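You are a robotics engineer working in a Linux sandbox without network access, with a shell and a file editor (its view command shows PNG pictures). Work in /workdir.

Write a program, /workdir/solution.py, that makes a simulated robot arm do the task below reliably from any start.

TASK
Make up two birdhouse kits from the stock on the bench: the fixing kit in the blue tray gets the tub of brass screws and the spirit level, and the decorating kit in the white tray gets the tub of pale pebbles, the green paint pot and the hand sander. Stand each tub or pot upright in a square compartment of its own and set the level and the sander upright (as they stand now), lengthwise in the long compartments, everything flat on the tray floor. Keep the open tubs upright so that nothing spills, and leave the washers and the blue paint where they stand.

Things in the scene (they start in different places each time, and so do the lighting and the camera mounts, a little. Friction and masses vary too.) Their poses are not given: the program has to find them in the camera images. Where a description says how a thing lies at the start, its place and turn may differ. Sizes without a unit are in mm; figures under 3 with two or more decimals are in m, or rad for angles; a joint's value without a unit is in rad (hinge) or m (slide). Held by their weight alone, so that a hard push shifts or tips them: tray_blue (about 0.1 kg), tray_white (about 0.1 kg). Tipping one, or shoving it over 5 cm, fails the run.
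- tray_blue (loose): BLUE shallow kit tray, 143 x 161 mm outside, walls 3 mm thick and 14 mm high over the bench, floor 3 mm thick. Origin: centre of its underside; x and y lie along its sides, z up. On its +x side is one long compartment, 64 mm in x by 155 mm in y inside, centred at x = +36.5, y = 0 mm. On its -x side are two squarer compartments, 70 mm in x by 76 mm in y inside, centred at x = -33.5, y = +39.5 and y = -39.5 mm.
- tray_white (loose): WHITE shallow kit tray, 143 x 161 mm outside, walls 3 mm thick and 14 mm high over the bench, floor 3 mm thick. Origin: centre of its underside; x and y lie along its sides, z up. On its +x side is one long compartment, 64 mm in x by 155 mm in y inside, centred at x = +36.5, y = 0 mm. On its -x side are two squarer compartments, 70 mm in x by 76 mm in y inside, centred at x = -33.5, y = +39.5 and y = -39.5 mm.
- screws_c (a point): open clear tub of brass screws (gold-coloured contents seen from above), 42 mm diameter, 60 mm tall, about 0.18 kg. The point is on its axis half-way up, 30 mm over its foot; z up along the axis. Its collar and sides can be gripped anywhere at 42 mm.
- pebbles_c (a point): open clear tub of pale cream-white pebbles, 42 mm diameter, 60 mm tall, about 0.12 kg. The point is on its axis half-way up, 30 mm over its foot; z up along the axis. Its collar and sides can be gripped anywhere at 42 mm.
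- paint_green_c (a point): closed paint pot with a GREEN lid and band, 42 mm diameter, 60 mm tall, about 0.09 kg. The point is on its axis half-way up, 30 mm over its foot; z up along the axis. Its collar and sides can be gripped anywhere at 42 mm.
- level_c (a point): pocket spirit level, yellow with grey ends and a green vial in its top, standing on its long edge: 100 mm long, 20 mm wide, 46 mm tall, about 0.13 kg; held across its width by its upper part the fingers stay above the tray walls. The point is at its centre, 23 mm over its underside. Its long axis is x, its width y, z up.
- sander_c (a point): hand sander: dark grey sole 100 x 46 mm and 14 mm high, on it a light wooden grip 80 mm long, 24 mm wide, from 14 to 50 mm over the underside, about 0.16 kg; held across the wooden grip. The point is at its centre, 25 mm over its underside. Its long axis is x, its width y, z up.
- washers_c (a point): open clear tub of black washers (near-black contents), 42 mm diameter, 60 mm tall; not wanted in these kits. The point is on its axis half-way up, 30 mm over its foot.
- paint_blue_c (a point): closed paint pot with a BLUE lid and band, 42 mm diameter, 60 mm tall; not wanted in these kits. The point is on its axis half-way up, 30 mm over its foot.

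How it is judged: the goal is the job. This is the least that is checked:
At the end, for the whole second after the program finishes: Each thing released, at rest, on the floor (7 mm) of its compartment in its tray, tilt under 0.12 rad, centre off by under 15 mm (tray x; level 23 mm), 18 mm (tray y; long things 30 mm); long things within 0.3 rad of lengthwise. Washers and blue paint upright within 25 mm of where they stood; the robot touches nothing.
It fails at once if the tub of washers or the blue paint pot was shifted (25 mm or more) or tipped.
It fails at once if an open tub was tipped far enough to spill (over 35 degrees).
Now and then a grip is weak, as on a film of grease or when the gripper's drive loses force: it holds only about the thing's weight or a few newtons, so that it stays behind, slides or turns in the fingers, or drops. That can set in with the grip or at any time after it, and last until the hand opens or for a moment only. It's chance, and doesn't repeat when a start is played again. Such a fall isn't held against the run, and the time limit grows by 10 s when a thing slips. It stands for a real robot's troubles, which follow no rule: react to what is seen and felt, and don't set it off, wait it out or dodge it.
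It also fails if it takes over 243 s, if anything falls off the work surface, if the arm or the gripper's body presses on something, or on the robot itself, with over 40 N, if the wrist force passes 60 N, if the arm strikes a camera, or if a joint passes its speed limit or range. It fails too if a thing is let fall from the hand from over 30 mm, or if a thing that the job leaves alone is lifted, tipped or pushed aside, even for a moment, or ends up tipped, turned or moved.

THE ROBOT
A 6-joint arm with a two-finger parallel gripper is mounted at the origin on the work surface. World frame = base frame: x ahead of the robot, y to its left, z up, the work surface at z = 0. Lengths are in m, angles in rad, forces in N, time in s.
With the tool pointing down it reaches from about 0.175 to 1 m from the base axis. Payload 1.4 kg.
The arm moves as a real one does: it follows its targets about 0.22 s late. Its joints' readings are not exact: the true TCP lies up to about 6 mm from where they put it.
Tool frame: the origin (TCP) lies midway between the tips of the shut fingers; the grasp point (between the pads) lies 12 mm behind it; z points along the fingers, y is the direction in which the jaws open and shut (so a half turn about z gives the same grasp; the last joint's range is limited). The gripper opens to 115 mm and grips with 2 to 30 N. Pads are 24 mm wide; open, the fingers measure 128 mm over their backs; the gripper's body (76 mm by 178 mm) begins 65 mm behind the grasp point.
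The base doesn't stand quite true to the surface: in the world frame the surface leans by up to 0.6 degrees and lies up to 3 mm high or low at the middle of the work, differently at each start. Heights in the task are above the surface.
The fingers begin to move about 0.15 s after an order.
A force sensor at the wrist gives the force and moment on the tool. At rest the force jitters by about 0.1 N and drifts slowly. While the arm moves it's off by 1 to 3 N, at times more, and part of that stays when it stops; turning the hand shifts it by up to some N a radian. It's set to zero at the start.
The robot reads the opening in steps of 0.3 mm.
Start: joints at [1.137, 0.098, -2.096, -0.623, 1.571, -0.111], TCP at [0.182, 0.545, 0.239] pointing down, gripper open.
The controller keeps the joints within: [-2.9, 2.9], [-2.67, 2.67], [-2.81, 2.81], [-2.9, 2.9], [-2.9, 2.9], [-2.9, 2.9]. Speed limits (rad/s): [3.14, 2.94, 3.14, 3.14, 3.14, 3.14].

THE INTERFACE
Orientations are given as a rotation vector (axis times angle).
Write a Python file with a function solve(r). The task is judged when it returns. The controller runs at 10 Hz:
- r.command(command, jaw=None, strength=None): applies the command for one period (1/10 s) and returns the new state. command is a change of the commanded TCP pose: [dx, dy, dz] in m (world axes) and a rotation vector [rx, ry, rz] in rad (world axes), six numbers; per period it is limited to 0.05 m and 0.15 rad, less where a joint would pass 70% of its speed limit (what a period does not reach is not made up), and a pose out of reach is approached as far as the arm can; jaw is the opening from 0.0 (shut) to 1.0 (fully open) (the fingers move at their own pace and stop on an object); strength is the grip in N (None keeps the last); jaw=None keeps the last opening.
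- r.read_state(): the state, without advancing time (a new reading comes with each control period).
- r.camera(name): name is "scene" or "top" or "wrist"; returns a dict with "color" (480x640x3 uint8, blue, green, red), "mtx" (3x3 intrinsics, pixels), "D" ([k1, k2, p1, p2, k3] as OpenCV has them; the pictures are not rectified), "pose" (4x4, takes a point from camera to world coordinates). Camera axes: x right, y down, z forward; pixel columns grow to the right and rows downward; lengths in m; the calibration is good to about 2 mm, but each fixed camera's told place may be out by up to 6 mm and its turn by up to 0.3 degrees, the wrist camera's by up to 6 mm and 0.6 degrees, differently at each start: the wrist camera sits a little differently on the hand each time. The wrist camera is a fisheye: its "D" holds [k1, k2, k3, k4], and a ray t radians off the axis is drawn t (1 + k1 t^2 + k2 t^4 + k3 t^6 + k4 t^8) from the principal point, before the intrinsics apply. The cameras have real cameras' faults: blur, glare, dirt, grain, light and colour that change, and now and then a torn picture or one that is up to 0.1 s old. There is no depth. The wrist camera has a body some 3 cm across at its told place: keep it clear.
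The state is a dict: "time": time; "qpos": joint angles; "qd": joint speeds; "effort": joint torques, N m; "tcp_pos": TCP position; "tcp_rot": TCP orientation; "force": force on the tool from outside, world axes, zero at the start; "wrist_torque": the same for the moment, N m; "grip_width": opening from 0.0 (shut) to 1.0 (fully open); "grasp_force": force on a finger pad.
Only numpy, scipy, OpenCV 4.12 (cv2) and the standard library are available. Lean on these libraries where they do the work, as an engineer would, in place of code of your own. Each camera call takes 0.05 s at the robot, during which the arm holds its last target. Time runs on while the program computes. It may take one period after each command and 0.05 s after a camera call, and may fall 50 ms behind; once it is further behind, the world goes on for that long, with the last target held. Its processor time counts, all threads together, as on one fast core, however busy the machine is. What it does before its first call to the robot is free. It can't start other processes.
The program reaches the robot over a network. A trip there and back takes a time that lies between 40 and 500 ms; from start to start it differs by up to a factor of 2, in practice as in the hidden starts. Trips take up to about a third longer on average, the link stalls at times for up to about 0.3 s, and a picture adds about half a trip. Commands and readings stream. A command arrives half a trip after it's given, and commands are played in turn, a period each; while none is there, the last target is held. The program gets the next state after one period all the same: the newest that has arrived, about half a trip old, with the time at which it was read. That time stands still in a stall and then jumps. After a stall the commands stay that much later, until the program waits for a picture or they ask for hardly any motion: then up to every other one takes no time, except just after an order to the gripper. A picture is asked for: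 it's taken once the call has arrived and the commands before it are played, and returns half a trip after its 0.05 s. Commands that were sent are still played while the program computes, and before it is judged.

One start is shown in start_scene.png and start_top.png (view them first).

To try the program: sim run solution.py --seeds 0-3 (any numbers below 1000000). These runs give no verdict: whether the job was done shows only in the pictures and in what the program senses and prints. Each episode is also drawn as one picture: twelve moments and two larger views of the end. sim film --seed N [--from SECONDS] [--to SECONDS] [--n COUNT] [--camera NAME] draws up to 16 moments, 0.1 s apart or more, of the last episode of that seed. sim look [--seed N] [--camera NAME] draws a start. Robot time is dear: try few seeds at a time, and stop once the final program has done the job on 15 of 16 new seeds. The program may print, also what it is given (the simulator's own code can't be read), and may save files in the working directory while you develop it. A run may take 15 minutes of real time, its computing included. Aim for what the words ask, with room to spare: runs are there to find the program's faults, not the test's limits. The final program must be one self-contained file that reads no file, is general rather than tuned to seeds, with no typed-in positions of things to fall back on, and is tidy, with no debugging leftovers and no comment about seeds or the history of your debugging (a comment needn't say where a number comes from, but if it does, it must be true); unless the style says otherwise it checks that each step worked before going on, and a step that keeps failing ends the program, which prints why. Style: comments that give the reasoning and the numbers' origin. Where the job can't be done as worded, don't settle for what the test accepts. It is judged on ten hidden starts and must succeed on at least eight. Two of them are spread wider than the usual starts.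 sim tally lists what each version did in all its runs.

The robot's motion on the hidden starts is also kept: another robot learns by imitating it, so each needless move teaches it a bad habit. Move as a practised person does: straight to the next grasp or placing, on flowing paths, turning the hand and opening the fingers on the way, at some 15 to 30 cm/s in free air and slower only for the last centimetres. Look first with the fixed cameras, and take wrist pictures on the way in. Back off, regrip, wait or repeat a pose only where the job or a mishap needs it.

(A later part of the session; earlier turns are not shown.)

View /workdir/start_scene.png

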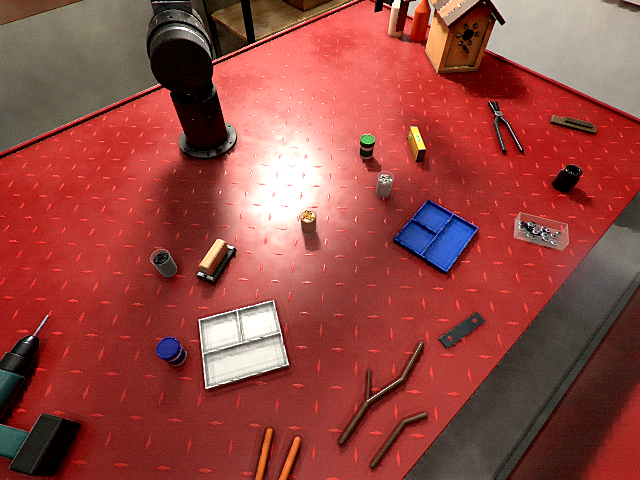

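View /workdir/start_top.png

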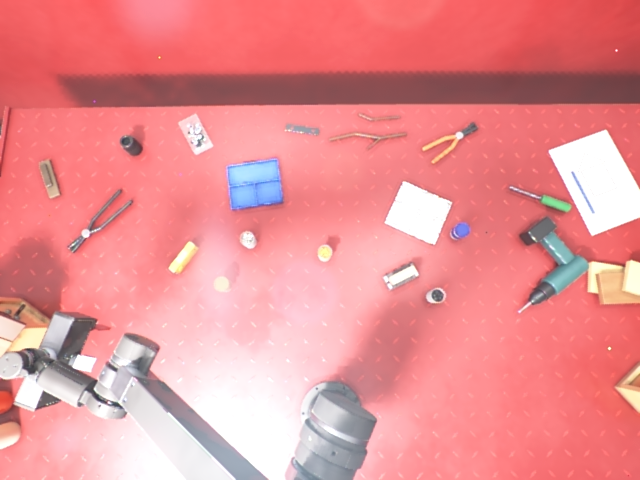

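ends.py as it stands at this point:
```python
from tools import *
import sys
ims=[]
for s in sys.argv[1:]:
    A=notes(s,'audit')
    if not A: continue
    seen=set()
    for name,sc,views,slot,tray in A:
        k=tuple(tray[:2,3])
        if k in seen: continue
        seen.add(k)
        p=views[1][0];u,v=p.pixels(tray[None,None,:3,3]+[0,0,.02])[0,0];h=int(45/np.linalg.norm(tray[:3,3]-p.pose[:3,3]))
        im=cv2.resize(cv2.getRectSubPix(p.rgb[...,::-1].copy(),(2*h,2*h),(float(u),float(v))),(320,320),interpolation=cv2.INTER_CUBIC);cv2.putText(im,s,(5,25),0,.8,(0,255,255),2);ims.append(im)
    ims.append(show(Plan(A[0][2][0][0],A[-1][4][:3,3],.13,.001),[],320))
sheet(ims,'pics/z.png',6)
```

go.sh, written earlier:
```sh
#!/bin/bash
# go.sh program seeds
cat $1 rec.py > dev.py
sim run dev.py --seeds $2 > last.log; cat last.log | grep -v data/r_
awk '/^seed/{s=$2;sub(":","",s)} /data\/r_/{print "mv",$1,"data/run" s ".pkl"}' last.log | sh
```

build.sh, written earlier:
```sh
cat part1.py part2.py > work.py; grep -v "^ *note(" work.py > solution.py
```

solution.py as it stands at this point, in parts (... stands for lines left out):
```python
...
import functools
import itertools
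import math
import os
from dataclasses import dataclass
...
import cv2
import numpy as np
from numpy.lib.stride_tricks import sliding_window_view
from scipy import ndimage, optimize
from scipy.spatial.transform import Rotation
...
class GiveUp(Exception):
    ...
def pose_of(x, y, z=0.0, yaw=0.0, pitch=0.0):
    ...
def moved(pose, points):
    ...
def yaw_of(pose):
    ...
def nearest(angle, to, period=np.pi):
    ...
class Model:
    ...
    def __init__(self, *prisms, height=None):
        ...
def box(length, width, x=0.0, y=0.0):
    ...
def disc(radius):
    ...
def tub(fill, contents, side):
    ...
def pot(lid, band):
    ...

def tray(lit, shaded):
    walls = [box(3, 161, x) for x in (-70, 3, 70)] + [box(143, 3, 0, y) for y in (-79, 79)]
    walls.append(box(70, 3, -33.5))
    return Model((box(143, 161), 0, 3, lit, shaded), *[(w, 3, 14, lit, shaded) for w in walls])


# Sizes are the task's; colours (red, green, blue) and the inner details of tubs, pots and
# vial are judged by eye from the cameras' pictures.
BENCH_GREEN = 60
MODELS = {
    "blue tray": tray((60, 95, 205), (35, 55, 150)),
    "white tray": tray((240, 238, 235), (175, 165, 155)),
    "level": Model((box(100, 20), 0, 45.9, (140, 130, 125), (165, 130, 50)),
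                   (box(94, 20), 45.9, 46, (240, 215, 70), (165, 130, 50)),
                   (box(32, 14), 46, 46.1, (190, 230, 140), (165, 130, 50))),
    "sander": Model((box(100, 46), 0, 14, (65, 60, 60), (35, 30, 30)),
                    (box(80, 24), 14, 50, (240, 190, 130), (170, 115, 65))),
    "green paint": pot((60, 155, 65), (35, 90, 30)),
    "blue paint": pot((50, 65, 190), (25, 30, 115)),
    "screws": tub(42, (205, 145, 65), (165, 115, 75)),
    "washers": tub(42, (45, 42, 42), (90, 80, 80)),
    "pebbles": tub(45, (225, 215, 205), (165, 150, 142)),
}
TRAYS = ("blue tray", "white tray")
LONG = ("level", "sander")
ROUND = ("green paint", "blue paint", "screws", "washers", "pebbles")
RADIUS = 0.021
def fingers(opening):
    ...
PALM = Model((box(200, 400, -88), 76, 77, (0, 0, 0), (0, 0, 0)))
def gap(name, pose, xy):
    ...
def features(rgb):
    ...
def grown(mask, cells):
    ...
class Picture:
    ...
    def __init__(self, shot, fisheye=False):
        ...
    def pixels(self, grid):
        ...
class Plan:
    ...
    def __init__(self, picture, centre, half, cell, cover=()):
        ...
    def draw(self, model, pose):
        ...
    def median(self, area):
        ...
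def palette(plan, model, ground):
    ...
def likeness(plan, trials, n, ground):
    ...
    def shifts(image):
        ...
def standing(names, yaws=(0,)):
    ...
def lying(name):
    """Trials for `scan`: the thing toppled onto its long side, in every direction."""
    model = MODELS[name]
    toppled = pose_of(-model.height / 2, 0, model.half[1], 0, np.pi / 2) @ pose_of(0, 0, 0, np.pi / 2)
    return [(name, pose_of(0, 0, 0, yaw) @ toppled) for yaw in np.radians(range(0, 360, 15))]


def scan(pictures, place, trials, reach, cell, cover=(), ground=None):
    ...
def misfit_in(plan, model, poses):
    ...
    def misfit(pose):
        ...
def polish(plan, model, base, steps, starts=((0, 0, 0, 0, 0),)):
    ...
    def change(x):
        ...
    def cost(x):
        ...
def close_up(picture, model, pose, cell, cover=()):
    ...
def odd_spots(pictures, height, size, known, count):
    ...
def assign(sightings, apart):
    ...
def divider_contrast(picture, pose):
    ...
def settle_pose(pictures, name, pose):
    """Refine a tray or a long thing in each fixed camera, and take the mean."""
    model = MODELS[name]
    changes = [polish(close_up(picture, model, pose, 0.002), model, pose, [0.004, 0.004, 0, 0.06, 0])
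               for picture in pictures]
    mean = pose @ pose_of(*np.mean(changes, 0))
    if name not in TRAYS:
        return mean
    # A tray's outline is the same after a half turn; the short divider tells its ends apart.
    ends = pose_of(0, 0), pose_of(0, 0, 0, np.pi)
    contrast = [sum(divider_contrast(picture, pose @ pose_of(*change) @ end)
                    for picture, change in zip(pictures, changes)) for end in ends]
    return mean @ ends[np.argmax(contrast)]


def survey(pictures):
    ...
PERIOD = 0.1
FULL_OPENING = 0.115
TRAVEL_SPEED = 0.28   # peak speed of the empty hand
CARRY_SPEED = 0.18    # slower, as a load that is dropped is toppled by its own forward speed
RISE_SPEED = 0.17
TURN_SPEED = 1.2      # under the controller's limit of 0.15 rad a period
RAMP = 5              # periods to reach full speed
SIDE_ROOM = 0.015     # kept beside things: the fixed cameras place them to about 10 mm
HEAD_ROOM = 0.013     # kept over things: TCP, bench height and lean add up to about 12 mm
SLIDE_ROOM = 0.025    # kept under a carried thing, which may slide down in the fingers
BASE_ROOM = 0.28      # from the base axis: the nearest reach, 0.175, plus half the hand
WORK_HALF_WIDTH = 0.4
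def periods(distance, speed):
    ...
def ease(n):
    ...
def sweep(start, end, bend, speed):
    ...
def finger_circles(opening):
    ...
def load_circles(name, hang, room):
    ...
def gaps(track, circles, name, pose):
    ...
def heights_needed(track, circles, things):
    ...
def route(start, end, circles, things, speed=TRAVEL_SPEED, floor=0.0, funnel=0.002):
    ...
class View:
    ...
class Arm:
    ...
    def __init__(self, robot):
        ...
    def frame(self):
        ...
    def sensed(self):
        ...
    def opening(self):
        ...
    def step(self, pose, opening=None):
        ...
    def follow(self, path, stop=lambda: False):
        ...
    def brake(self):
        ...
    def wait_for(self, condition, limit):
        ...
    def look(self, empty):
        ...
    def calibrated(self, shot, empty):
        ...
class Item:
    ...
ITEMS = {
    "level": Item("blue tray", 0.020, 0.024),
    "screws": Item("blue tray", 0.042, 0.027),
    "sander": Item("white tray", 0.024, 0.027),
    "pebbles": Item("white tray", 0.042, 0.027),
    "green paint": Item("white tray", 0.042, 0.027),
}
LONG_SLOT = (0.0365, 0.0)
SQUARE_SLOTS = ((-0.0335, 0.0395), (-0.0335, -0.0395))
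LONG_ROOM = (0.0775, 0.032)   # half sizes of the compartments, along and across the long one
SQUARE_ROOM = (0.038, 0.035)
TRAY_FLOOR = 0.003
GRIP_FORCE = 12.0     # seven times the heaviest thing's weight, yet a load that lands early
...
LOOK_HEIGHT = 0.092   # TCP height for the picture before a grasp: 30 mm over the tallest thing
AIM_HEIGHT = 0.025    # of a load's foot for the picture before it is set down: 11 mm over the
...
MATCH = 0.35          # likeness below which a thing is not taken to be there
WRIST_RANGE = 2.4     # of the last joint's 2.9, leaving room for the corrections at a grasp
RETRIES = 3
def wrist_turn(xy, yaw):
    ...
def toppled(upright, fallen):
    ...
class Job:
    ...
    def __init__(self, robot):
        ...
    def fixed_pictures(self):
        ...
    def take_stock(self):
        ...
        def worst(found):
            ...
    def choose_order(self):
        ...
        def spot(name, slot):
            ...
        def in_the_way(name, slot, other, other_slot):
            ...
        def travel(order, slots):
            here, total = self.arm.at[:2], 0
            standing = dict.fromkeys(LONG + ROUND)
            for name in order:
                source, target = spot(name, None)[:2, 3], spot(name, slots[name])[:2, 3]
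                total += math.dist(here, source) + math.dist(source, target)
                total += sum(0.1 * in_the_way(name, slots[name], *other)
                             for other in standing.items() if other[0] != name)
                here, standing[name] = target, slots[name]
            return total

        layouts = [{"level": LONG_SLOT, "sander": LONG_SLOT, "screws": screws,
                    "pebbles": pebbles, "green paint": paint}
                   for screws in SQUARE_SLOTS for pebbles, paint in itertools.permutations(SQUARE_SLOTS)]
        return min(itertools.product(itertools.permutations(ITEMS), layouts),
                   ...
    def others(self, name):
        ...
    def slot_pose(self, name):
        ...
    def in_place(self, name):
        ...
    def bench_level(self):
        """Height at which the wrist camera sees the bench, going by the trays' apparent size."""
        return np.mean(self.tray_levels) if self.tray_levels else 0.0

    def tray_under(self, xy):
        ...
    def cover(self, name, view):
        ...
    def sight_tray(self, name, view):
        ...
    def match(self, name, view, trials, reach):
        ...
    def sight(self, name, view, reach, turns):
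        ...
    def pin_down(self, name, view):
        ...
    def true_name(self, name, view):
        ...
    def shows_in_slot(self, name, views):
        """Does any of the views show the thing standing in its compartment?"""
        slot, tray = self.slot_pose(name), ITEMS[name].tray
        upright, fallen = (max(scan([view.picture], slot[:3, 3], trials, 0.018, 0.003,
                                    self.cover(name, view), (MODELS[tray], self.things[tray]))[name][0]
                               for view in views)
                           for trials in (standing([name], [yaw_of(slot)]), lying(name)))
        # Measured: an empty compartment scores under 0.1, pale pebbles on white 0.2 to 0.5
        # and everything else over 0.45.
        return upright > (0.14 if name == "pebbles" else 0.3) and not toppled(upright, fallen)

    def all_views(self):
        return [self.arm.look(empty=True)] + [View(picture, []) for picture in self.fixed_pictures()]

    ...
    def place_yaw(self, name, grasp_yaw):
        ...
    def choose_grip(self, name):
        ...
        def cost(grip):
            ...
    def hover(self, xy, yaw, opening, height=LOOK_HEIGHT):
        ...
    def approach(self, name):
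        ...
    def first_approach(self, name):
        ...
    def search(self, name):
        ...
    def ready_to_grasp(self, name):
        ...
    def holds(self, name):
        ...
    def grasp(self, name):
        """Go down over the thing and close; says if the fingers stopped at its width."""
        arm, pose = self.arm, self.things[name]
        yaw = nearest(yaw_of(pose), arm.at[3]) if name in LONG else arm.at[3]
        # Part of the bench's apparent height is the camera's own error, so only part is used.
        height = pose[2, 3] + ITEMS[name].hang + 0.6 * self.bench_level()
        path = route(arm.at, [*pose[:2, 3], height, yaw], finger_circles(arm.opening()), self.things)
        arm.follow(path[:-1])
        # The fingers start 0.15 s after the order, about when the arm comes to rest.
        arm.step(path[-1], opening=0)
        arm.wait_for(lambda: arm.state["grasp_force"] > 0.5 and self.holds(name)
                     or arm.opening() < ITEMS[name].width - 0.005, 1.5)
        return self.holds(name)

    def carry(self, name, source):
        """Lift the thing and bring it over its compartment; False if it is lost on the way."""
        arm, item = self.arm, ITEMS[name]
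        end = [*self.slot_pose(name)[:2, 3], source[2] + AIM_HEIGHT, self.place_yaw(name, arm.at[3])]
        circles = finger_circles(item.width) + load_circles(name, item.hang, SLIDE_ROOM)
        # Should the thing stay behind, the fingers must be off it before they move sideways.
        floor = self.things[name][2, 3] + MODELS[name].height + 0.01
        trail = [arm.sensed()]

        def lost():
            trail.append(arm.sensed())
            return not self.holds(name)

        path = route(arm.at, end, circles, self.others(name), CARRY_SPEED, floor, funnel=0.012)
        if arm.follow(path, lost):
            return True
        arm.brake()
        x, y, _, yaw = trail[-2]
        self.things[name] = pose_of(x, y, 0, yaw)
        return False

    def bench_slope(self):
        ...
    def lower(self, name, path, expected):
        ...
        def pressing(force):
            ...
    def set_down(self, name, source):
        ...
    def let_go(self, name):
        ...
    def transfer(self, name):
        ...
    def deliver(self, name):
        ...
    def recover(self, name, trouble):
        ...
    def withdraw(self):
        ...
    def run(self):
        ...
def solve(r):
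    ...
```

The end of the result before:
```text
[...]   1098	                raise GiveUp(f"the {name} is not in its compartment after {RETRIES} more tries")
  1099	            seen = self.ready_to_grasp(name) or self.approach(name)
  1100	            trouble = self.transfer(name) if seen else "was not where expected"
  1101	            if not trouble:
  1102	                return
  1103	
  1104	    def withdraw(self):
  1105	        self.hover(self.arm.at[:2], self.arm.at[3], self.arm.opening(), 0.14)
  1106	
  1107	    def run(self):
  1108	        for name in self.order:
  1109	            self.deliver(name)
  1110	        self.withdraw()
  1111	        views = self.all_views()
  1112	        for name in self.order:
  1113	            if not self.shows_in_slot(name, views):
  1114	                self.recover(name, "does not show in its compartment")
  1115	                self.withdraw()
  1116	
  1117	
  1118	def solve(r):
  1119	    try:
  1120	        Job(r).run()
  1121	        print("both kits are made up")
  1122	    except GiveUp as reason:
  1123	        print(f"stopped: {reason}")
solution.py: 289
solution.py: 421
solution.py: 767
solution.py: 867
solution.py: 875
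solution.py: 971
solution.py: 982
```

```bash
cd /workdir; python3 - <<'E'
def edit(f,pairs):
    s=open(f).read()
    for a,b in pairs:
        assert s.count(a)==1,a; s=s.replace(a,b)
    open(f,'w').write(s)
edit('part1.py',[
("""# Sizes are the task's; colours (red, green, blue) and the inner details of tubs, pots and
# vial are judged by eye from the cameras' pictures.""","""# Outer sizes are the task's.  Colours (red, green, blue), the tubs' fill, the pots' bands,
# the level's vial and the fingers' taper are estimated from the cameras' pictures."""),
("    toppled = pose_of(-model.height / 2, 0, model.half[1], 0, np.pi / 2) @ pose_of(0, 0, 0, np.pi / 2)\n    return [(name, pose_of(0, 0, 0, yaw) @ toppled)","    quarter = np.pi / 2\n    on_side = pose_of(-model.height / 2, 0, model.half[1], 0, quarter) @ pose_of(0, 0, 0, quarter)\n    return [(name, pose_of(0, 0, 0, yaw) @ on_side)"),
("    changes = [polish(close_up(picture, model, pose, 0.002), model, pose, [0.004, 0.004, 0, 0.06, 0])\n","    steps = [0.004, 0.004, 0, 0.06, 0]\n    changes = [polish(close_up(picture, model, pose, 0.002), model, pose, steps)\n"),
])
edit('part2.py',[
("for screws in SQUARE_SLOTS for pebbles, paint in","for screws in SQUARE_SLOTS\n                   for pebbles, paint in"),
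("np.mean(self.tray_levels)","np.median(self.tray_levels)"),
("""        upright, fallen = (max(scan([view.picture], slot[:3, 3], trials, 0.018, 0.003,
                                    self.cover(name, view), (MODELS[tray], self.things[tray]))[name][0]
                               for view in views)
                           for trials in (standing([name], [yaw_of(slot)]), lying(name)))
""","""        ground = MODELS[tray], self.things[tray]

        def best(trials):
            return max(scan([view.picture], slot[:3, 3], trials, 0.018, 0.003,
                            self.cover(name, view), ground)[name][0] for view in views)

        upright, fallen = best(standing([name], [yaw_of(slot)])), best(lying(name))
"""),
("        return [self.arm.look(empty=True)] + [View(picture, []) for picture in self.fixed_pictures()]","        wrist = self.arm.look(empty=True)\n        return [wrist] + [View(picture, []) for picture in self.fixed_pictures()]"),
("        path = route(arm.at, [*pose[:2, 3], height, yaw], finger_circles(arm.opening()), self.things)","        path = route(arm.at, [*pose[:2, 3], height, yaw],\n                     finger_circles(arm.opening()), self.things)"),
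("        end = [*self.slot_pose(name)[:2, 3], source[2] + AIM_HEIGHT, self.place_yaw(name, arm.at[3])]","        yaw = self.place_yaw(name, arm.at[3])\n        end = [*self.slot_pose(name)[:2, 3], source[2] + AIM_HEIGHT, yaw]"),
])
E
sh build.sh; cat > inj2.py <<'E'

_carry = Job.carry
def _c(self, name, src):
    src[2] -= 0.015
    return _carry(self, name, src)
Job.carry = _c
E
cat work.py inj2.py > work_inj.py; ./go.sh work_inj.py 14; python3 ends.py 14; sed -n 290,860p solution.py > /tmp/mid.txt; head -c 29000 /tmp/mid.txt
```

View /workdir/pics/z.png

```text
seed 14: ran (80.16 s, 2.59 s of it while the program computed)
  peaks (forces smoothed over 0.04 s; joint_speed as a share of its limit): {'wrist_N': 26.98, 'joint_speed': 0.23}
  printed:
    survey [0.68 0.82 0.78 0.76 0.76 0.79 0.78 0.82 0.82]
    4.3 sight pebbles 0.82 [ 2. -8.  0.] 0.00
    9.7 sight white tray 0.73 [-2.4 -3.9 -0. ] -0.02
         touch-exp 16.4 exp-level 0.0
    12.0 sight white tray 0.74 [ 1.5 -0.4 -3.9] -0.01
         touch-exp 5.7 exp-level 0.0
    the pebbles was not felt to land cleanly
    15.7 sight pebbles 0.28 [ 26.7 -40.   -5. ] 1.31
    fallen pebbles 0.34
    15.8 sight white tray 0.77 [-0.5  1.4 -3.5] 0.00
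    audit pebbles [0.26 0.33]
    19.3 sight sander 0.80 [ 0.  -2.  -3.5] 0.00
    24.2 sight white tray 0.78 [-0.2 -0.1 -3.4] -0.00
         touch-exp 16.9 exp-level 0.0
    26.4 sight white tray 0.77 [-0.  -0.2 -3.5] 0.00
         touch-exp 7.3 exp-level 0.0
    the sander was not felt to land cleanly
    30.1 sight sander 0.58 [ 4.4 -4.4 -6.5] 0.00
    fallen sander 0.35
    30.2 sight white tray 0.82 [ 0.2  0.2 -2.1] 0.00
    32.0 sight screws 0.75 [-2.  -8.  -3.4] 0.00
    37.0 sight blue tray 0.73 [-0.3 -1.5 -2.8] 0.00
         touch-exp 16.5 exp-level 0.0
    39.2 sight blue tray 0.73 [ 0.1 -0.  -3.2] 0.00
         touch-exp 7.6 exp-level 0.0
    the screws was not felt to land cleanly
    42.9 sight screws 0.87 [ 4.4  0.  -6.3] 1.14
    fallen screws 0.78
    43.0 sight blue tray 0.77 [-0.3  0.  -3.1] 0.00
    44.8 sight green paint 0.76 [ 0.  -2.  -3.2] 0.00
    the green paint slipped out of the hand
    49.6 sight green paint 0.71 [ 0.   0.  -3.2] -1.16
    fallen green paint 0.53
    54.7 sight white tray 0.73 [ 0.8  0.2 -2.7] -0.00
         touch-exp 15.3 exp-level 0.0
    56.9 sight white tray 0.74 [ 0.   0.1 -2.7] 0.00
         touch-exp 5.7 exp-level 0.0
    the green paint was not felt to land cleanly
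    60.7 sight green paint 0.61 [ 4.4  0.  -6.1] 1.31
    fallen green paint 0.43
    60.7 sight white tray 0.81 [ 0.6 -0.1 -1.4] 0.00
    63.6 sight level 0.82 [ 0. -2. -3.] 0.00
    70.1 sight blue tray 0.77 [-0.4 -0.7 -2.5] -0.00
         touch-exp 15.2 exp-level 0.0
    72.3 sight blue tray 0.77 [-0.3 -0.  -2.9] -0.00
         touch-exp 8.3 exp-level 0.0
    the level was not felt to land cleanly
    75.9 sight level 0.76 [ 0.   4.4 -5.8] 0.00
    fallen level 0
    76.0 sight blue tray 0.77 [ 2.4 -0.7 -2.9] -0.01
    audit pebbles [0.15 0.2 ]
    audit sander [0.54 0.28]
    audit screws [0.91 0.82]
    audit green paint [0.66 0.51]
    audit level [0.79 0.33]
    both kits are made up
    mount [[-1.0, -1.5], [-1.6, -2.4], [-1.6, -2.2], [-1.6, -2.2], [-2.7, -2.2], [-1.6, -2.6], [-2.0, -2.1], [-1.3, -2.3], [-1.6, -2.3], [-1.8, -2.4], [-0.9, -2.1], [-2.3, -2.3], [-1.8, -2.3], [-1.8, -2.3]]
seed 14 drawn, picture: /workdir/pics/film_37_14.png
1 run
    on_side = pose_of(-model.height / 2, 0, model.half[1], 0, quarter) @ pose_of(0, 0, 0, quarter)
    return [(name, pose_of(0, 0, 0, yaw) @ on_side) for yaw in np.radians(range(0, 360, 15))]


def scan(pictures, place, trials, reach, cell, cover=(), ground=None):
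    """Try each (name, attitude) within `reach` of `place`; returns {name: (score, best pose)}."""
    points = np.vstack([moved(attitude, MODELS[name].points) for name, attitude in trials])
    height = points[:, 2].max()
    half = np.hypot(*points[:, :2].T).max() + 0.3 * height + 0.012 + reach
    n = round(reach / cell)
    posed = [(MODELS[name], pose_of(*place) @ attitude) for name, attitude in trials]
    total = 0
    for picture in pictures:
        plan = Plan(picture, np.add(place, [0, 0, height / 2]), half, cell, cover)
        score = likeness(plan, posed, n, ground)
        # Cameras disagree by some mm, so each may take its best from the next cell.
        total += (score + 3 * ndimage.maximum_filter(score, (1, 3, 3))) / 4 / len(pictures)
    best = {}
    for (name, attitude), score in zip(trials, total):
        _, top, _, at = cv2.minMaxLoc(score)
        if name not in best or top > best[name][0]:
            best[name] = top, pose_of(*(place[:2] + (np.array(at) - n) * cell), place[2]) @ attitude
    return best


def misfit_in(plan, model, poses):
    """A function that rates poses near `poses` by how well their outlines fit the picture.

    In each 16 mm patch every face may take its own mean colour; what is left unexplained
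    is the misfit.  So shadows and glare need no model, and the logarithm keeps one patch
    of clutter from outweighing the rest.
    """
    near = grown(sum(plan.draw(model, pose) > 0 for pose in poses), 0.008 / plan.cell) & plan.seen
    rows, columns = np.nonzero(near)
    side = round(0.016 / plan.cell)
    patch = np.unique(rows // side * 1000 + columns // side, return_inverse=True)[1]
    feat = np.float64(plan.feat[near]).T.copy()
    kinds = len(model.colours) + 1
    size = np.bincount(patch)
    energy = np.bincount(patch, (feat ** 2).sum(0))
    bins = len(size) * kinds

    def misfit(pose):
        group = patch * kinds + plan.draw(model, pose)[near]
        sums = sum(np.bincount(group, channel, bins) ** 2 for channel in feat)
        explained = (sums / np.maximum(np.bincount(group, None, bins), 1)).reshape(-1, kinds)
        left = (energy - explained.sum(1)) / size
        return size @ np.log(left + 0.02 ** 2) / side ** 2

    return misfit


def polish(plan, model, base, steps, starts=((0, 0, 0, 0, 0),)):
    """Fit a pose near `base`; returns the change (x, y, z, yaw, pitch) in its own frame.

    `steps` is the doubt about each of the five, 0 for those to keep; it sets the first
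    moves of the search and a weak pull back.  The search begins at the best of `starts`.
    """
    steps = np.array(steps, float)
    free = steps > 0
    misfit = misfit_in(plan, model, [base @ pose_of(*start) for start in starts])
    start = np.array(min(starts, key=lambda s: misfit(base @ pose_of(*s))), float)

    def change(x):
        full = start.copy()
        full[free] += x * steps[free]
        return full

    def cost(x):
        return misfit(base @ pose_of(*change(x))) + 0.02 * x @ x

    x = np.zeros(free.sum())
    for stride in (1.0, -0.4):
        simplex = np.vstack([x, x + stride * np.eye(len(x))])
        x = optimize.minimize(cost, x, method="Nelder-Mead", options=dict(
            initial_simplex=simplex, xatol=0.08, fatol=np.inf, maxfev=70)).x
    return change(x)


def close_up(picture, model, pose, cell, cover=()):
    """A plan that holds a model at `pose` with room to spare."""
    half = np.hypot(*model.half) + 0.25 * model.height + 0.02
    return Plan(picture, moved(pose, [0, 0, model.height / 2]), half, cell, cover)


def odd_spots(pictures, height, size, known, count):
    """The `count` places that look least like bench, for blobs of about `size`."""
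    cell = 0.006
    oddness = 0
    for picture in pictures:
        plan = Plan(picture, [0.4, 0, height], 0.7, cell)
        bench = features(cv2.medianBlur(plan.rgb, int(4 * size / cell) * 2 + 1))
        unlike = np.linalg.norm(cv2.GaussianBlur(plan.feat - bench, (0, 0), 1), axis=-1)
        # The root favours what both cameras see over what one sees strongly, such as glare.
        oddness += np.sqrt(cv2.GaussianBlur(unlike, (0, 0), size / cell))
    xy = plan.grid[..., :2]
    reach = np.linalg.norm(xy, axis=-1)
    # The work lies ahead of the robot, between its foot and the clutter at the bench's edges.
    peak = (reach > 0.22) & (reach < 0.8) & (xy[..., 0] > 0.1) & (np.abs(xy[..., 1]) < 0.6)
    peak &= oddness == ndimage.maximum_filter(oddness, 7)
    for name, pose in known.items():
        peak &= gap(name, pose, xy) > 0.012
    return [np.append(spot, 0) for spot in xy[peak][np.argsort(-oddness[peak])[:count]]]


def assign(sightings, apart):
    """Give every name a place of its own, with the best total score (a beam search)."""
    beam = [(0, {})]
    for name in sightings[0]:
        options = sorted((seen[name] for seen in sightings), key=lambda option: -option[0])[:6]
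        beam = [(total + score, {**chosen, name: (score, pose)})
                for total, chosen in beam for score, pose in options
                if all(np.linalg.norm(pose[:2, 3] - other[:2, 3]) > apart
                       for _, other in chosen.values())]
        beam = sorted(beam, key=lambda entry: -entry[0])[:30]
    if not beam:
        raise GiveUp("the fixed cameras show fewer things than the job names")
    return beam[0][1]


def divider_contrast(picture, pose):
    """How strongly a line shows where a tray at `pose` has its short divider."""
    along, across = np.meshgrid(np.linspace(-0.058, -0.014, 20), np.linspace(-0.016, 0.016, 21))
    pixels = picture.pixels(moved(pose, np.dstack([along, across, np.full_like(along, 0.008)])))
    strip = cv2.remap(picture.rgb, pixels, None, cv2.INTER_LINEAR).mean(-1)
    profile = np.log(np.median(strip, 1) + 20)
    return np.ptp(profile - ndimage.uniform_filter1d(profile, 11))


def settle_pose(pictures, name, pose):
    """Refine a tray or a long thing in each fixed camera, and take the mean."""
    model = MODELS[name]
    steps = [0.004, 0.004, 0, 0.06, 0]
    changes = [polish(close_up(picture, model, pose, 0.002), model, pose, steps)
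               for picture in pictures]
    mean = pose @ pose_of(*np.mean(changes, 0))
    if name not in TRAYS:
        return mean
    # A tray's outline is the same after a half turn; the short divider tells its ends apart.
    ends = pose_of(0, 0), pose_of(0, 0, 0, np.pi)
    contrast = [sum(divider_contrast(picture, pose @ pose_of(*change) @ end)
                    for picture, change in zip(pictures, changes)) for end in ends]
    return mean @ ends[np.argmax(contrast)]


def survey(pictures):
    """Find both trays and all seven things; returns {name: (score, pose)}."""
    trials = standing(TRAYS, np.radians(range(-90, 90, 10)))
    found = assign([scan(pictures, spot, trials, 0.04, 0.007)
                    for spot in odd_spots(pictures, 0.01, 0.04, {}, 6)], 0.13)
    trays = {name: pose for name, (_, pose) in found.items()}
    trials = standing(LONG, np.radians(range(0, 180, 15)))
    found |= assign([scan(pictures, spot, trials, 0.03, 0.005)
                     | scan(pictures, spot, standing(ROUND), 0.018, 0.003)
                     for spot in odd_spots(pictures, 0.035, 0.015, trays, 18)], 0.052)
    return {name: (score, pose if name in ROUND else settle_pose(pictures, name, pose))
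            for name, (score, pose) in found.items()}


# ------------------------------------------------------------------------------ motion
# A hand pose is (x, y, z, yaw) of the TCP, the fingers pointing down and closing along
# the hand's y axis.

PERIOD = 0.1
FULL_OPENING = 0.115
TRAVEL_SPEED = 0.28   # peak speed of the empty hand
CARRY_SPEED = 0.18    # slower, as a load that is dropped is toppled by its own forward speed
RISE_SPEED = 0.17
TURN_SPEED = 1.2      # under the controller's limit of 0.15 rad a period
RAMP = 5              # periods to reach full speed
SIDE_ROOM = 0.015     # kept beside things: the fixed cameras place them to about 10 mm
HEAD_ROOM = 0.013     # kept over things: TCP, bench height and lean add up to about 12 mm
SLIDE_ROOM = 0.025    # kept under a carried thing, which may slide down in the fingers
BASE_ROOM = 0.28      # from the base axis: the nearest reach, 0.175, plus half the hand
WORK_HALF_WIDTH = 0.4


def periods(distance, speed):
    return int(np.ceil(abs(distance) / (speed * PERIOD))) + RAMP if abs(distance) > 5e-4 else 0


def ease(n):
    """Progress after each of n periods, with smooth ramps at both ends."""
    k = np.arange(n) + 0.5
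    speed = np.sin(np.pi / 2 * np.minimum(np.minimum(k, n - k) / min(RAMP, n / 2), 1)) ** 2
    return np.cumsum(speed) / speed.sum() if n else k


def sweep(start, end, bend, speed):
    """(x, y, yaw) for each period of a level move that bows `bend` to its left."""
    chord = end[:2] - start[:2]
    length = np.linalg.norm(chord)
    left = np.array([-chord[1], chord[0]]) / (length + 1e-9)
    n = max(periods(np.hypot(length, 3 * bend), speed),
            periods(end[3] - start[3], TURN_SPEED), 1)
    s = ease(n)[:, None]
    return np.hstack([start[:2] + s * chord + 4 * s * (1 - s) * bend * left,
                      start[3] + s * (end[3] - start[3])])


def finger_circles(opening):
    """The fingers seen from above, as circles (x, y, radius, underside, room below)."""
    return [(x, side * (opening / 2 + 0.004), 0.005, 0, HEAD_ROOM)
            for x in (-0.008, 0.008) for side in (-1, 1)]


def load_circles(name, hang, room):
    """The same for a thing whose foot hangs `hang` below the TCP."""
    length, width = MODELS[name].half
    along = np.linspace(-1, 1, 7) * (length - 0.6 * width) if name in LONG else [0]
    return [(x, 0, width, -hang, room) for x in along]


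def gaps(track, circles, name, pose):
    """Gap [step, circle] between the hand's circles and a thing, along (x, y, yaw) rows."""
    x, y, radius = np.array(circles)[:, :3].T
    cos, sin = np.cos(track[:, 2:]), np.sin(track[:, 2:])
    centres = track[:, None, :2] + np.dstack([cos * x - sin * y, sin * x + cos * y])
    return gap(name, pose, centres) - radius


def heights_needed(track, circles, things):
    """Lowest safe TCP height at each step of a track."""
    underside, room = np.array(circles)[:, 3:].T
    need = np.zeros(len(track))
    for name, pose in things.items():
        free = gaps(track, circles, name, pose)
        # A neighbour that is already close at either end only matters if it gets closer.
        allowed = np.clip(np.minimum(free[0], free[-1]) - 0.003, 0.004, SIDE_ROOM)
        over = pose[2, 3] + MODELS[name].height + room - underside
        need = np.maximum(need, np.where(free < allowed, over, 0).max(1))
    return need


def route(start, end, circles, things, speed=TRAVEL_SPEED, floor=0.0, funnel=0.002):
    """One flowing path from hand pose to hand pose, clear of `things`.

    It bows around tall things where that is cheaper than rising over them, which also
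    keeps a load low and away from what it could fall on.  The rise, the level move and
    the descent overlap as far as the clearances allow.  The hand goes straight up until it
    is at `floor`, and may come down to `end` once it is within `funnel` of it.
    """
    start, end = np.array(start, float), np.array(end, float)
    far = np.linalg.norm(end[:2] - start[:2]) > 0.1
    options = []
    for bend in np.arange(-0.2, 0.21, 0.025) if far else [0]:
        track = np.vstack([start[[0, 1, 3]], sweep(start, end, bend, speed)])
        need = np.maximum(heights_needed(track, circles, things), floor)
        # Straight up and straight down, at the two ends, need no clearance.
        # A turn counts by how far it swings the ends of a long thing, 50 mm out.
        for tip, within in ((0, 0.002), (-1, funnel)):
            need[np.linalg.norm((track - track[tip]) * [1, 1, 0.05], axis=1) < within] = 0
        top = max(need.max(), start[2], end[2])
< truncated 63 characters >r into the unsurveyed
        # clutter at the sides of the bench, than the ends of the move already are.
        radius, aside = np.linalg.norm(track[:, :2], axis=1), np.abs(track[:, 1])
        straying = (max(min(BASE_ROOM, radius[0], radius[-1]) - radius.min(), 0)
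                    + max(aside.max() - max(WORK_HALF_WIDTH, aside[0], aside[-1]), 0))
        cost = len(track) * PERIOD + 2 * abs(bend) + 20 * top + 100 * straying
        options.append((cost, top, track, need))
    _, top, track, need = min(options, key=lambda option: option[0])

    n = len(track) - 1
    up, down = periods(top - start[2], RISE_SPEED), periods(top - end[2], RISE_SPEED)
    if need.max() <= end[2] and not up:
        down = max(down, n)
    for lead, trail in sorted(itertools.product(range(up + 1), range(down + 1)), key=sum):
        total = lead + n + trail
        if total < max(up + down - RAMP // 2, up, down):
            continue
        rise = np.r_[ease(up), np.ones(total - up)]
        fall = np.r_[np.zeros(total - down), ease(down)]
        z = start[2] + (top - start[2]) * rise + (end[2] - top) * fall
        index = np.clip(np.arange(1, total + 1) - lead, 0, n)
        if np.all(z >= need[index] - 0.001):
            break
    return np.insert(track[index], 2, z, axis=1)


@dataclass
class View:
    picture: Picture
    hand_parts: list   # (model, pose) of the parts of the hand that block the picture


class Arm:
    """The robot: follows paths of hand poses, and takes calibrated wrist pictures."""

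    def __init__(self, robot):
        self.robot = robot
        self.state = robot.read_state()
        self.at = self.sensed()
        self.last_step = np.zeros(4)
        self.mount_errors = []
        shot = robot.camera("wrist")
        self.state = robot.read_state()
        self.hand_in_camera = np.linalg.inv(shot["pose"]) @ self.frame()
        self.calibrated(shot, empty=True)

    def frame(self):
        """The hand's 4x4 pose as read: the tool frame, turned over so that z is up."""
        pose = pose_of(*self.state["tcp_pos"])
        pose[:3, :3] = Rotation.from_rotvec(self.state["tcp_rot"]).as_matrix() * [1, -1, -1]
        return pose

    def sensed(self):
        return np.append(self.state["tcp_pos"], yaw_of(self.frame()))

    def opening(self):
        return self.state["grip_width"] * FULL_OPENING

    def step(self, pose, opening=None):
        self.last_step = pose - self.at
        self.at = np.array(pose)
        jaw = None if opening is None else opening / FULL_OPENING
        self.state = self.robot.command([*self.last_step[:3], 0, 0, self.last_step[3]],
                                        jaw=jaw, strength=GRIP_FORCE)

    def follow(self, path, stop=lambda: False):
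        """Play a path; returns False, part of the way along, as soon as `stop()` holds."""
        for pose in path:
            self.step(pose)
            if stop():
                return False
        return True

    def brake(self):
        """Bring a move that was cut short to rest without a jerk."""
        speed = self.last_step
        for share in (0.6, 0.2):
            self.step(self.at + share * speed)

    def wait_for(self, condition, limit):
        """Hold still until `condition()`, for at most `limit` seconds; says if it came."""
        for _ in range(round(limit / PERIOD)):
            if condition():
                return True
            self.step(self.at)
        return condition()

    def look(self, empty):
        """The wrist camera's view; `empty` says that the fingers hold nothing."""
        # The arm trails its targets by 0.22 s, and a picture may be 0.1 s old.
        for _ in range(2):
            self.step(self.at)
        shot = self.robot.camera("wrist")
        self.state = self.robot.read_state()
        if np.abs(self.state["qd"]).max() < 0.02:
            # Commands are only changes, so re-anchor them to the reading whenever at rest.
            yaw = self.at[3]
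            self.at = self.sensed()
            self.at[3] = nearest(self.at[3], yaw, 2 * np.pi)
        return self.calibrated(shot, empty)

    def calibrated(self, shot, empty):
        """Correct the camera's told place by where it shows the fingers.

        Every picture of the empty hand measures the error again; the median of them all
        shrugs off one in which clutter behind the fingers misled the fit.
        """
        picture = Picture(shot, fisheye=True)
        hand = picture.pose @ self.hand_in_camera
        tips = fingers(self.opening())
        if empty:
            plan = Plan(picture, moved(hand, [0, 0, 0.01]), self.opening() / 2 + 0.035, 0.0008,
                        [(PALM, hand)])
            # The first picture has bare bench behind the fingers, and tries the whole range
            # that 6 mm and 0.6 degrees allow; later ones start from what is known.
            if self.mount_errors:
                starts = [(*np.median(self.mount_errors, 0), 0, 0)]
            else:
                offsets = np.linspace(-0.008, 0.008, 9)
                starts = [(x, y, 0, 0, 0) for x in offsets for y in offsets]
            self.mount_errors.append(polish(plan, tips, hand, [0.002, 0.002, 0, 0, 0], starts)[:3])
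        picture.pose[:3, 3] -= hand[:3, :3] @ np.median(self.mount_errors, 0)
        return View(picture, [(tips, hand), (PALM, hand)])


# --------------------------------------------------------------------------------- job

@dataclass(frozen=True)
class Item:
    tray: str
    width: float   # across the jaws
    hang: float    # fingertips over its foot: the pads hold it above its centre of mass,
    #                and the tips stay 12 mm or more over tray walls and the sander's sole


ITEMS = {
    "level": Item("blue tray", 0.020, 0.024),
    "screws": Item("blue tray", 0.042, 0.027),
    "sander": Item("white tray", 0.024, 0.027),
    "pebbles": Item("white tray", 0.042, 0.027),
    "green paint": Item("white tray", 0.042, 0.027),
}
LONG_SLOT = (0.0365, 0.0)
SQUARE_SLOTS = ((-0.0335, 0.0395), (-0.0335, -0.0395))
LONG_ROOM = (0.0775, 0.032)   # half sizes of the compartments, along and across the long one
SQUARE_ROOM = (0.038, 0.035)
TRAY_FLOOR = 0.003
GRIP_FORCE = 12.0     # seven times the heaviest thing's weight, yet a load that lands early
#                       slides back up between the pads well before the wrist's 60 N limit
LOOK_HEIGHT = 0.092   # TCP height for the picture before a grasp: 30 mm over the tallest thing
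AIM_HEIGHT = 0.025    # of a load's foot for the picture before it is set down: 11 mm over the
#                       walls, yet so low that a load that slips now only slides to the floor
MATCH = 0.35          # likeness below which a thing is not taken to be there
WRIST_RANGE = 2.4     # of the last joint's 2.9, leaving room for the corrections at a grasp
RETRIES = 3


def wrist_turn(xy, yaw):
    """Hand yaw relative to the arm's heading, which is what the last joint has to supply."""
    return yaw - np.arctan2(xy[1], xy[0])


def toppled(upright, fallen):
    """Do the scores say that a thing lies?  A standing tub looks much like a lying one."""
    return fallen > max(upright + 0.08, 0.55)


class Job:
    """What stands where, and the steps that move one thing into its compartment."""

    def __init__(self, robot):
        self.robot = robot
        self.arm = Arm(robot)
        self.things = self.take_stock()
        self.order, self.slots = self.choose_order()
        self.tray_levels = []
        self.touches = []

    def fixed_pictures(self):
        return [Picture(self.robot.camera(name)) for name in ("scene", "top")]

    def take_stock(self):
        """Survey the bench, again if a torn or dazzled picture leaves a thing in doubt."""

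        def worst(found):
            return min((score, name) for name, (score, _) in found.items())

        surveys = []
        while len(surveys) < 3 and not any(worst(found)[0] > MATCH for found in surveys):
            surveys.append(survey(self.fixed_pictures()))
        best = max(surveys, key=worst)
        # A weak match is still worth a look: the wrist camera confirms it before the grasp.
        if worst(best)[0] < 0.15:
            raise GiveUp(f"the fixed cameras do not show the {worst(best)[1]}")
        return {name: pose for name, (_, pose) in best.items()}

    def choose_order(self):
        """The order and the square compartments that make for the least travel.

        A load that would have to pass a tall thing on its straight way counts 0.1 m extra.
        """
        @functools.cache
        def spot(name, slot):
            """Where a thing stands: in `slot` of its tray, or (None) in the stock."""
            if slot is None:
                return self.things[name]
            return self.things[ITEMS[name].tray] @ pose_of(*slot, TRAY_FLOOR, np.pi / 2)

        @functools.cache
        def in_the_way(name, slot, other, other_slot):
            line = np.linspace(spot(name, None)[:2, 3], spot(name, slot)[:2, 3], 30)
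            return gap(other, spot(other, other_slot), line).min() < RADIUS + SIDE_ROOM / 2

        def travel(order, slots):
            here, total = self.arm.at[:2], 0
            standing = dict.fromkeys(LONG + ROUND)
            for name in order:
                source, target = spot(name, None)[:2, 3], spot(name, slots[name])[:2, 3]
                total += math.dist(here, source) + math.dist(source, target)
                total += sum(0.1 * in_the_way(name, slots[name], *other)
                             for other in standing.items() if other[0] != name)
                here, standing[name] = target, slots[name]
            return total

        layouts = [{"level": LONG_SLOT, "sander": LONG_SLOT, "screws": screws,
                    "pebbles": pebbles, "green paint": paint}
                   for screws in SQUARE_SLOTS
                   for pebbles, paint in itertools.permutations(SQUARE_SLOTS)]
        return min(itertools.product(itertools.permutations(ITEMS), layouts),
                   key=lambda choice: travel(*choice))

    def others(self, name):
        return {other: pose for other, pose in self.things.items() if other != name}

    def slot_pose(self, name):
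        """Where the thing belongs; x runs along the long compartment."""
        return self.things[ITEMS[name].tray] @ pose_of(*self.slots[name], TRAY_FLOOR, np.pi / 2)

    def in_place(self, name):
        """Is its whole outline inside its compartment's walls?"""
        inside = np.linalg.inv(self.slot_pose(name)) @ self.things[name]
        if name in LONG:
            return np.all(np.abs(moved(inside, MODELS[name].points)[:, :2]) < LONG_ROOM)
        return np.all(np.abs(inside[:2, 3]) + RADIUS < SQUARE_ROOM)

    # -- seeing

    def bench_level(self):
        """Height at which the wrist camera sees the bench, going by the trays' apparent size."""
        return np.median(self.tray_levels) if self.tray_levels else 0.0

    def tray_under(self, xy):
        return next((tray for tray in TRAYS if gap(tray, self.things[tray], xy) == 0), None)

    def cover(self, name, view):
        """What may hide part of a thing in a view: the hand, and the things near it."""
        centre = self.things[name][:2, 3]
        return view.hand_parts + [(MODELS[other], pose) for other, pose in self.others(name).items()
                                  if other not in TRAYS and math.dist(pose[:2, 3], centre) < 0.25]

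    def sight_tray(self, name, view):
        """Refine a tray's pose from a wrist picture; says if the tray was recognised."""
        model, known, cover = MODELS[name], self.things[name], self.cover(name, view)
        trials = standing([name], yaw_of(known) + np.linspace(-0.12, 0.12, 7))
        score, pose = scan([view.picture], np.append(known[:2, 3], self.bench_level()),
                           trials, 0.024, 0.003, cover)[name]
        # Part of the outline is hidden, so a wrong height would pull the fit sideways.
        # Heights are tried along the line of sight, where only the apparent size changes.
        eye = moved(np.linalg.inv(pose), view.picture.pose[:3, 3])
        starts = [(*(nearer * eye + [x, y, 0]), 0, 0) for nearer in (-0.05, -0.025, 0, 0.025)
                  for x in (-0.003, 0, 0.003) for y in (-0.003, 0, 0.003)]
        plan = close_up(view.picture, model, pose, 0.0012, cover)
        pose = pose @ pose_of(*polish(plan, model, pose, [0.0015, 0.0015, 0.003, 0.015, 0], starts))
        if score > MATCH:
            self.tray_levels.append(pose[2, 3])
            self.things[name] = pose_of(*pose[:2, 3], 0, yaw_of(pose))
        return score > MATCH

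    def match(self, name, view, trials, reach):
        """(score, pose) of the best of `trials` within `reach` of the thing's last known place."""
        known, cover = self.things[name], self.cover(name, view)
        matches = [(0, known)]
        # Near a tray it is not known beforehand which backdrop it stands against.
        for tray in [None] + [t for t in TRAYS if gap(t, self.things[t], known[:2, 3]) < reach]:
            score, pose = scan([view.picture], np.append(known[:2, 3], self.bench_level()), trials,
                               reach, max(0.002, reach / 18), cover,
                               tray and (MODELS[tray], self.things[tray]))[name]
            if self.tray_under(moved(pose, [0, 0, MODELS[name].height / 2])[:2]) == tray:
                matches.append((score, pose))
        return max(matches, key=lambda match: match[0])

    def sight(self, name, view, reach, turns):
        """Update a standing thing's pose from a wrist picture; returns the score of the match."""
        yaws = yaw_of(self.things[name]) + turns if name in LONG else [0]
        score, pose = self.match(name, view, standing([name], yaws), reach)
        if score > MATCH:
            plan = close_up(view.picture, MODELS[name], pose, 0.001, self.cover(name, view))
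            steps = [0.002, 0.002, 0, 0.03 * (name in LONG), 0]
            pose = pose @ pose_of(*polish(plan, MODELS[name], pose, steps))
            floor = TRAY_FLOOR if self.tray_under(pose[:2, 3]) else 0
            self.things[name] = pose_of(*pose[:2, 3], floor, yaw_of(pose))
        return score

    def pin_down(self, name, view):
        """Refine the pose of the thing under the hand; says if it was recognised there.

        The picture is taken again if it shows the thing further off than the survey's
        errors explain, as a torn one might.
        """
        expected = self.things[name][:2, 3]
        turns = np.linspace(-0.21, 0.21, 7)
        if (self.sight(name, view, 0.024, turns) > MATCH
                and math.dist(self.things[name][:2, 3], expected) < 0.017):
            return True
        return self.sight(name, self.arm.look(empty=True), 0.03, turns) > MATCH

    def true_name(self, name, view):
        """What the tub or pot under the hand is, seen close; in doubt the survey stands."""
```

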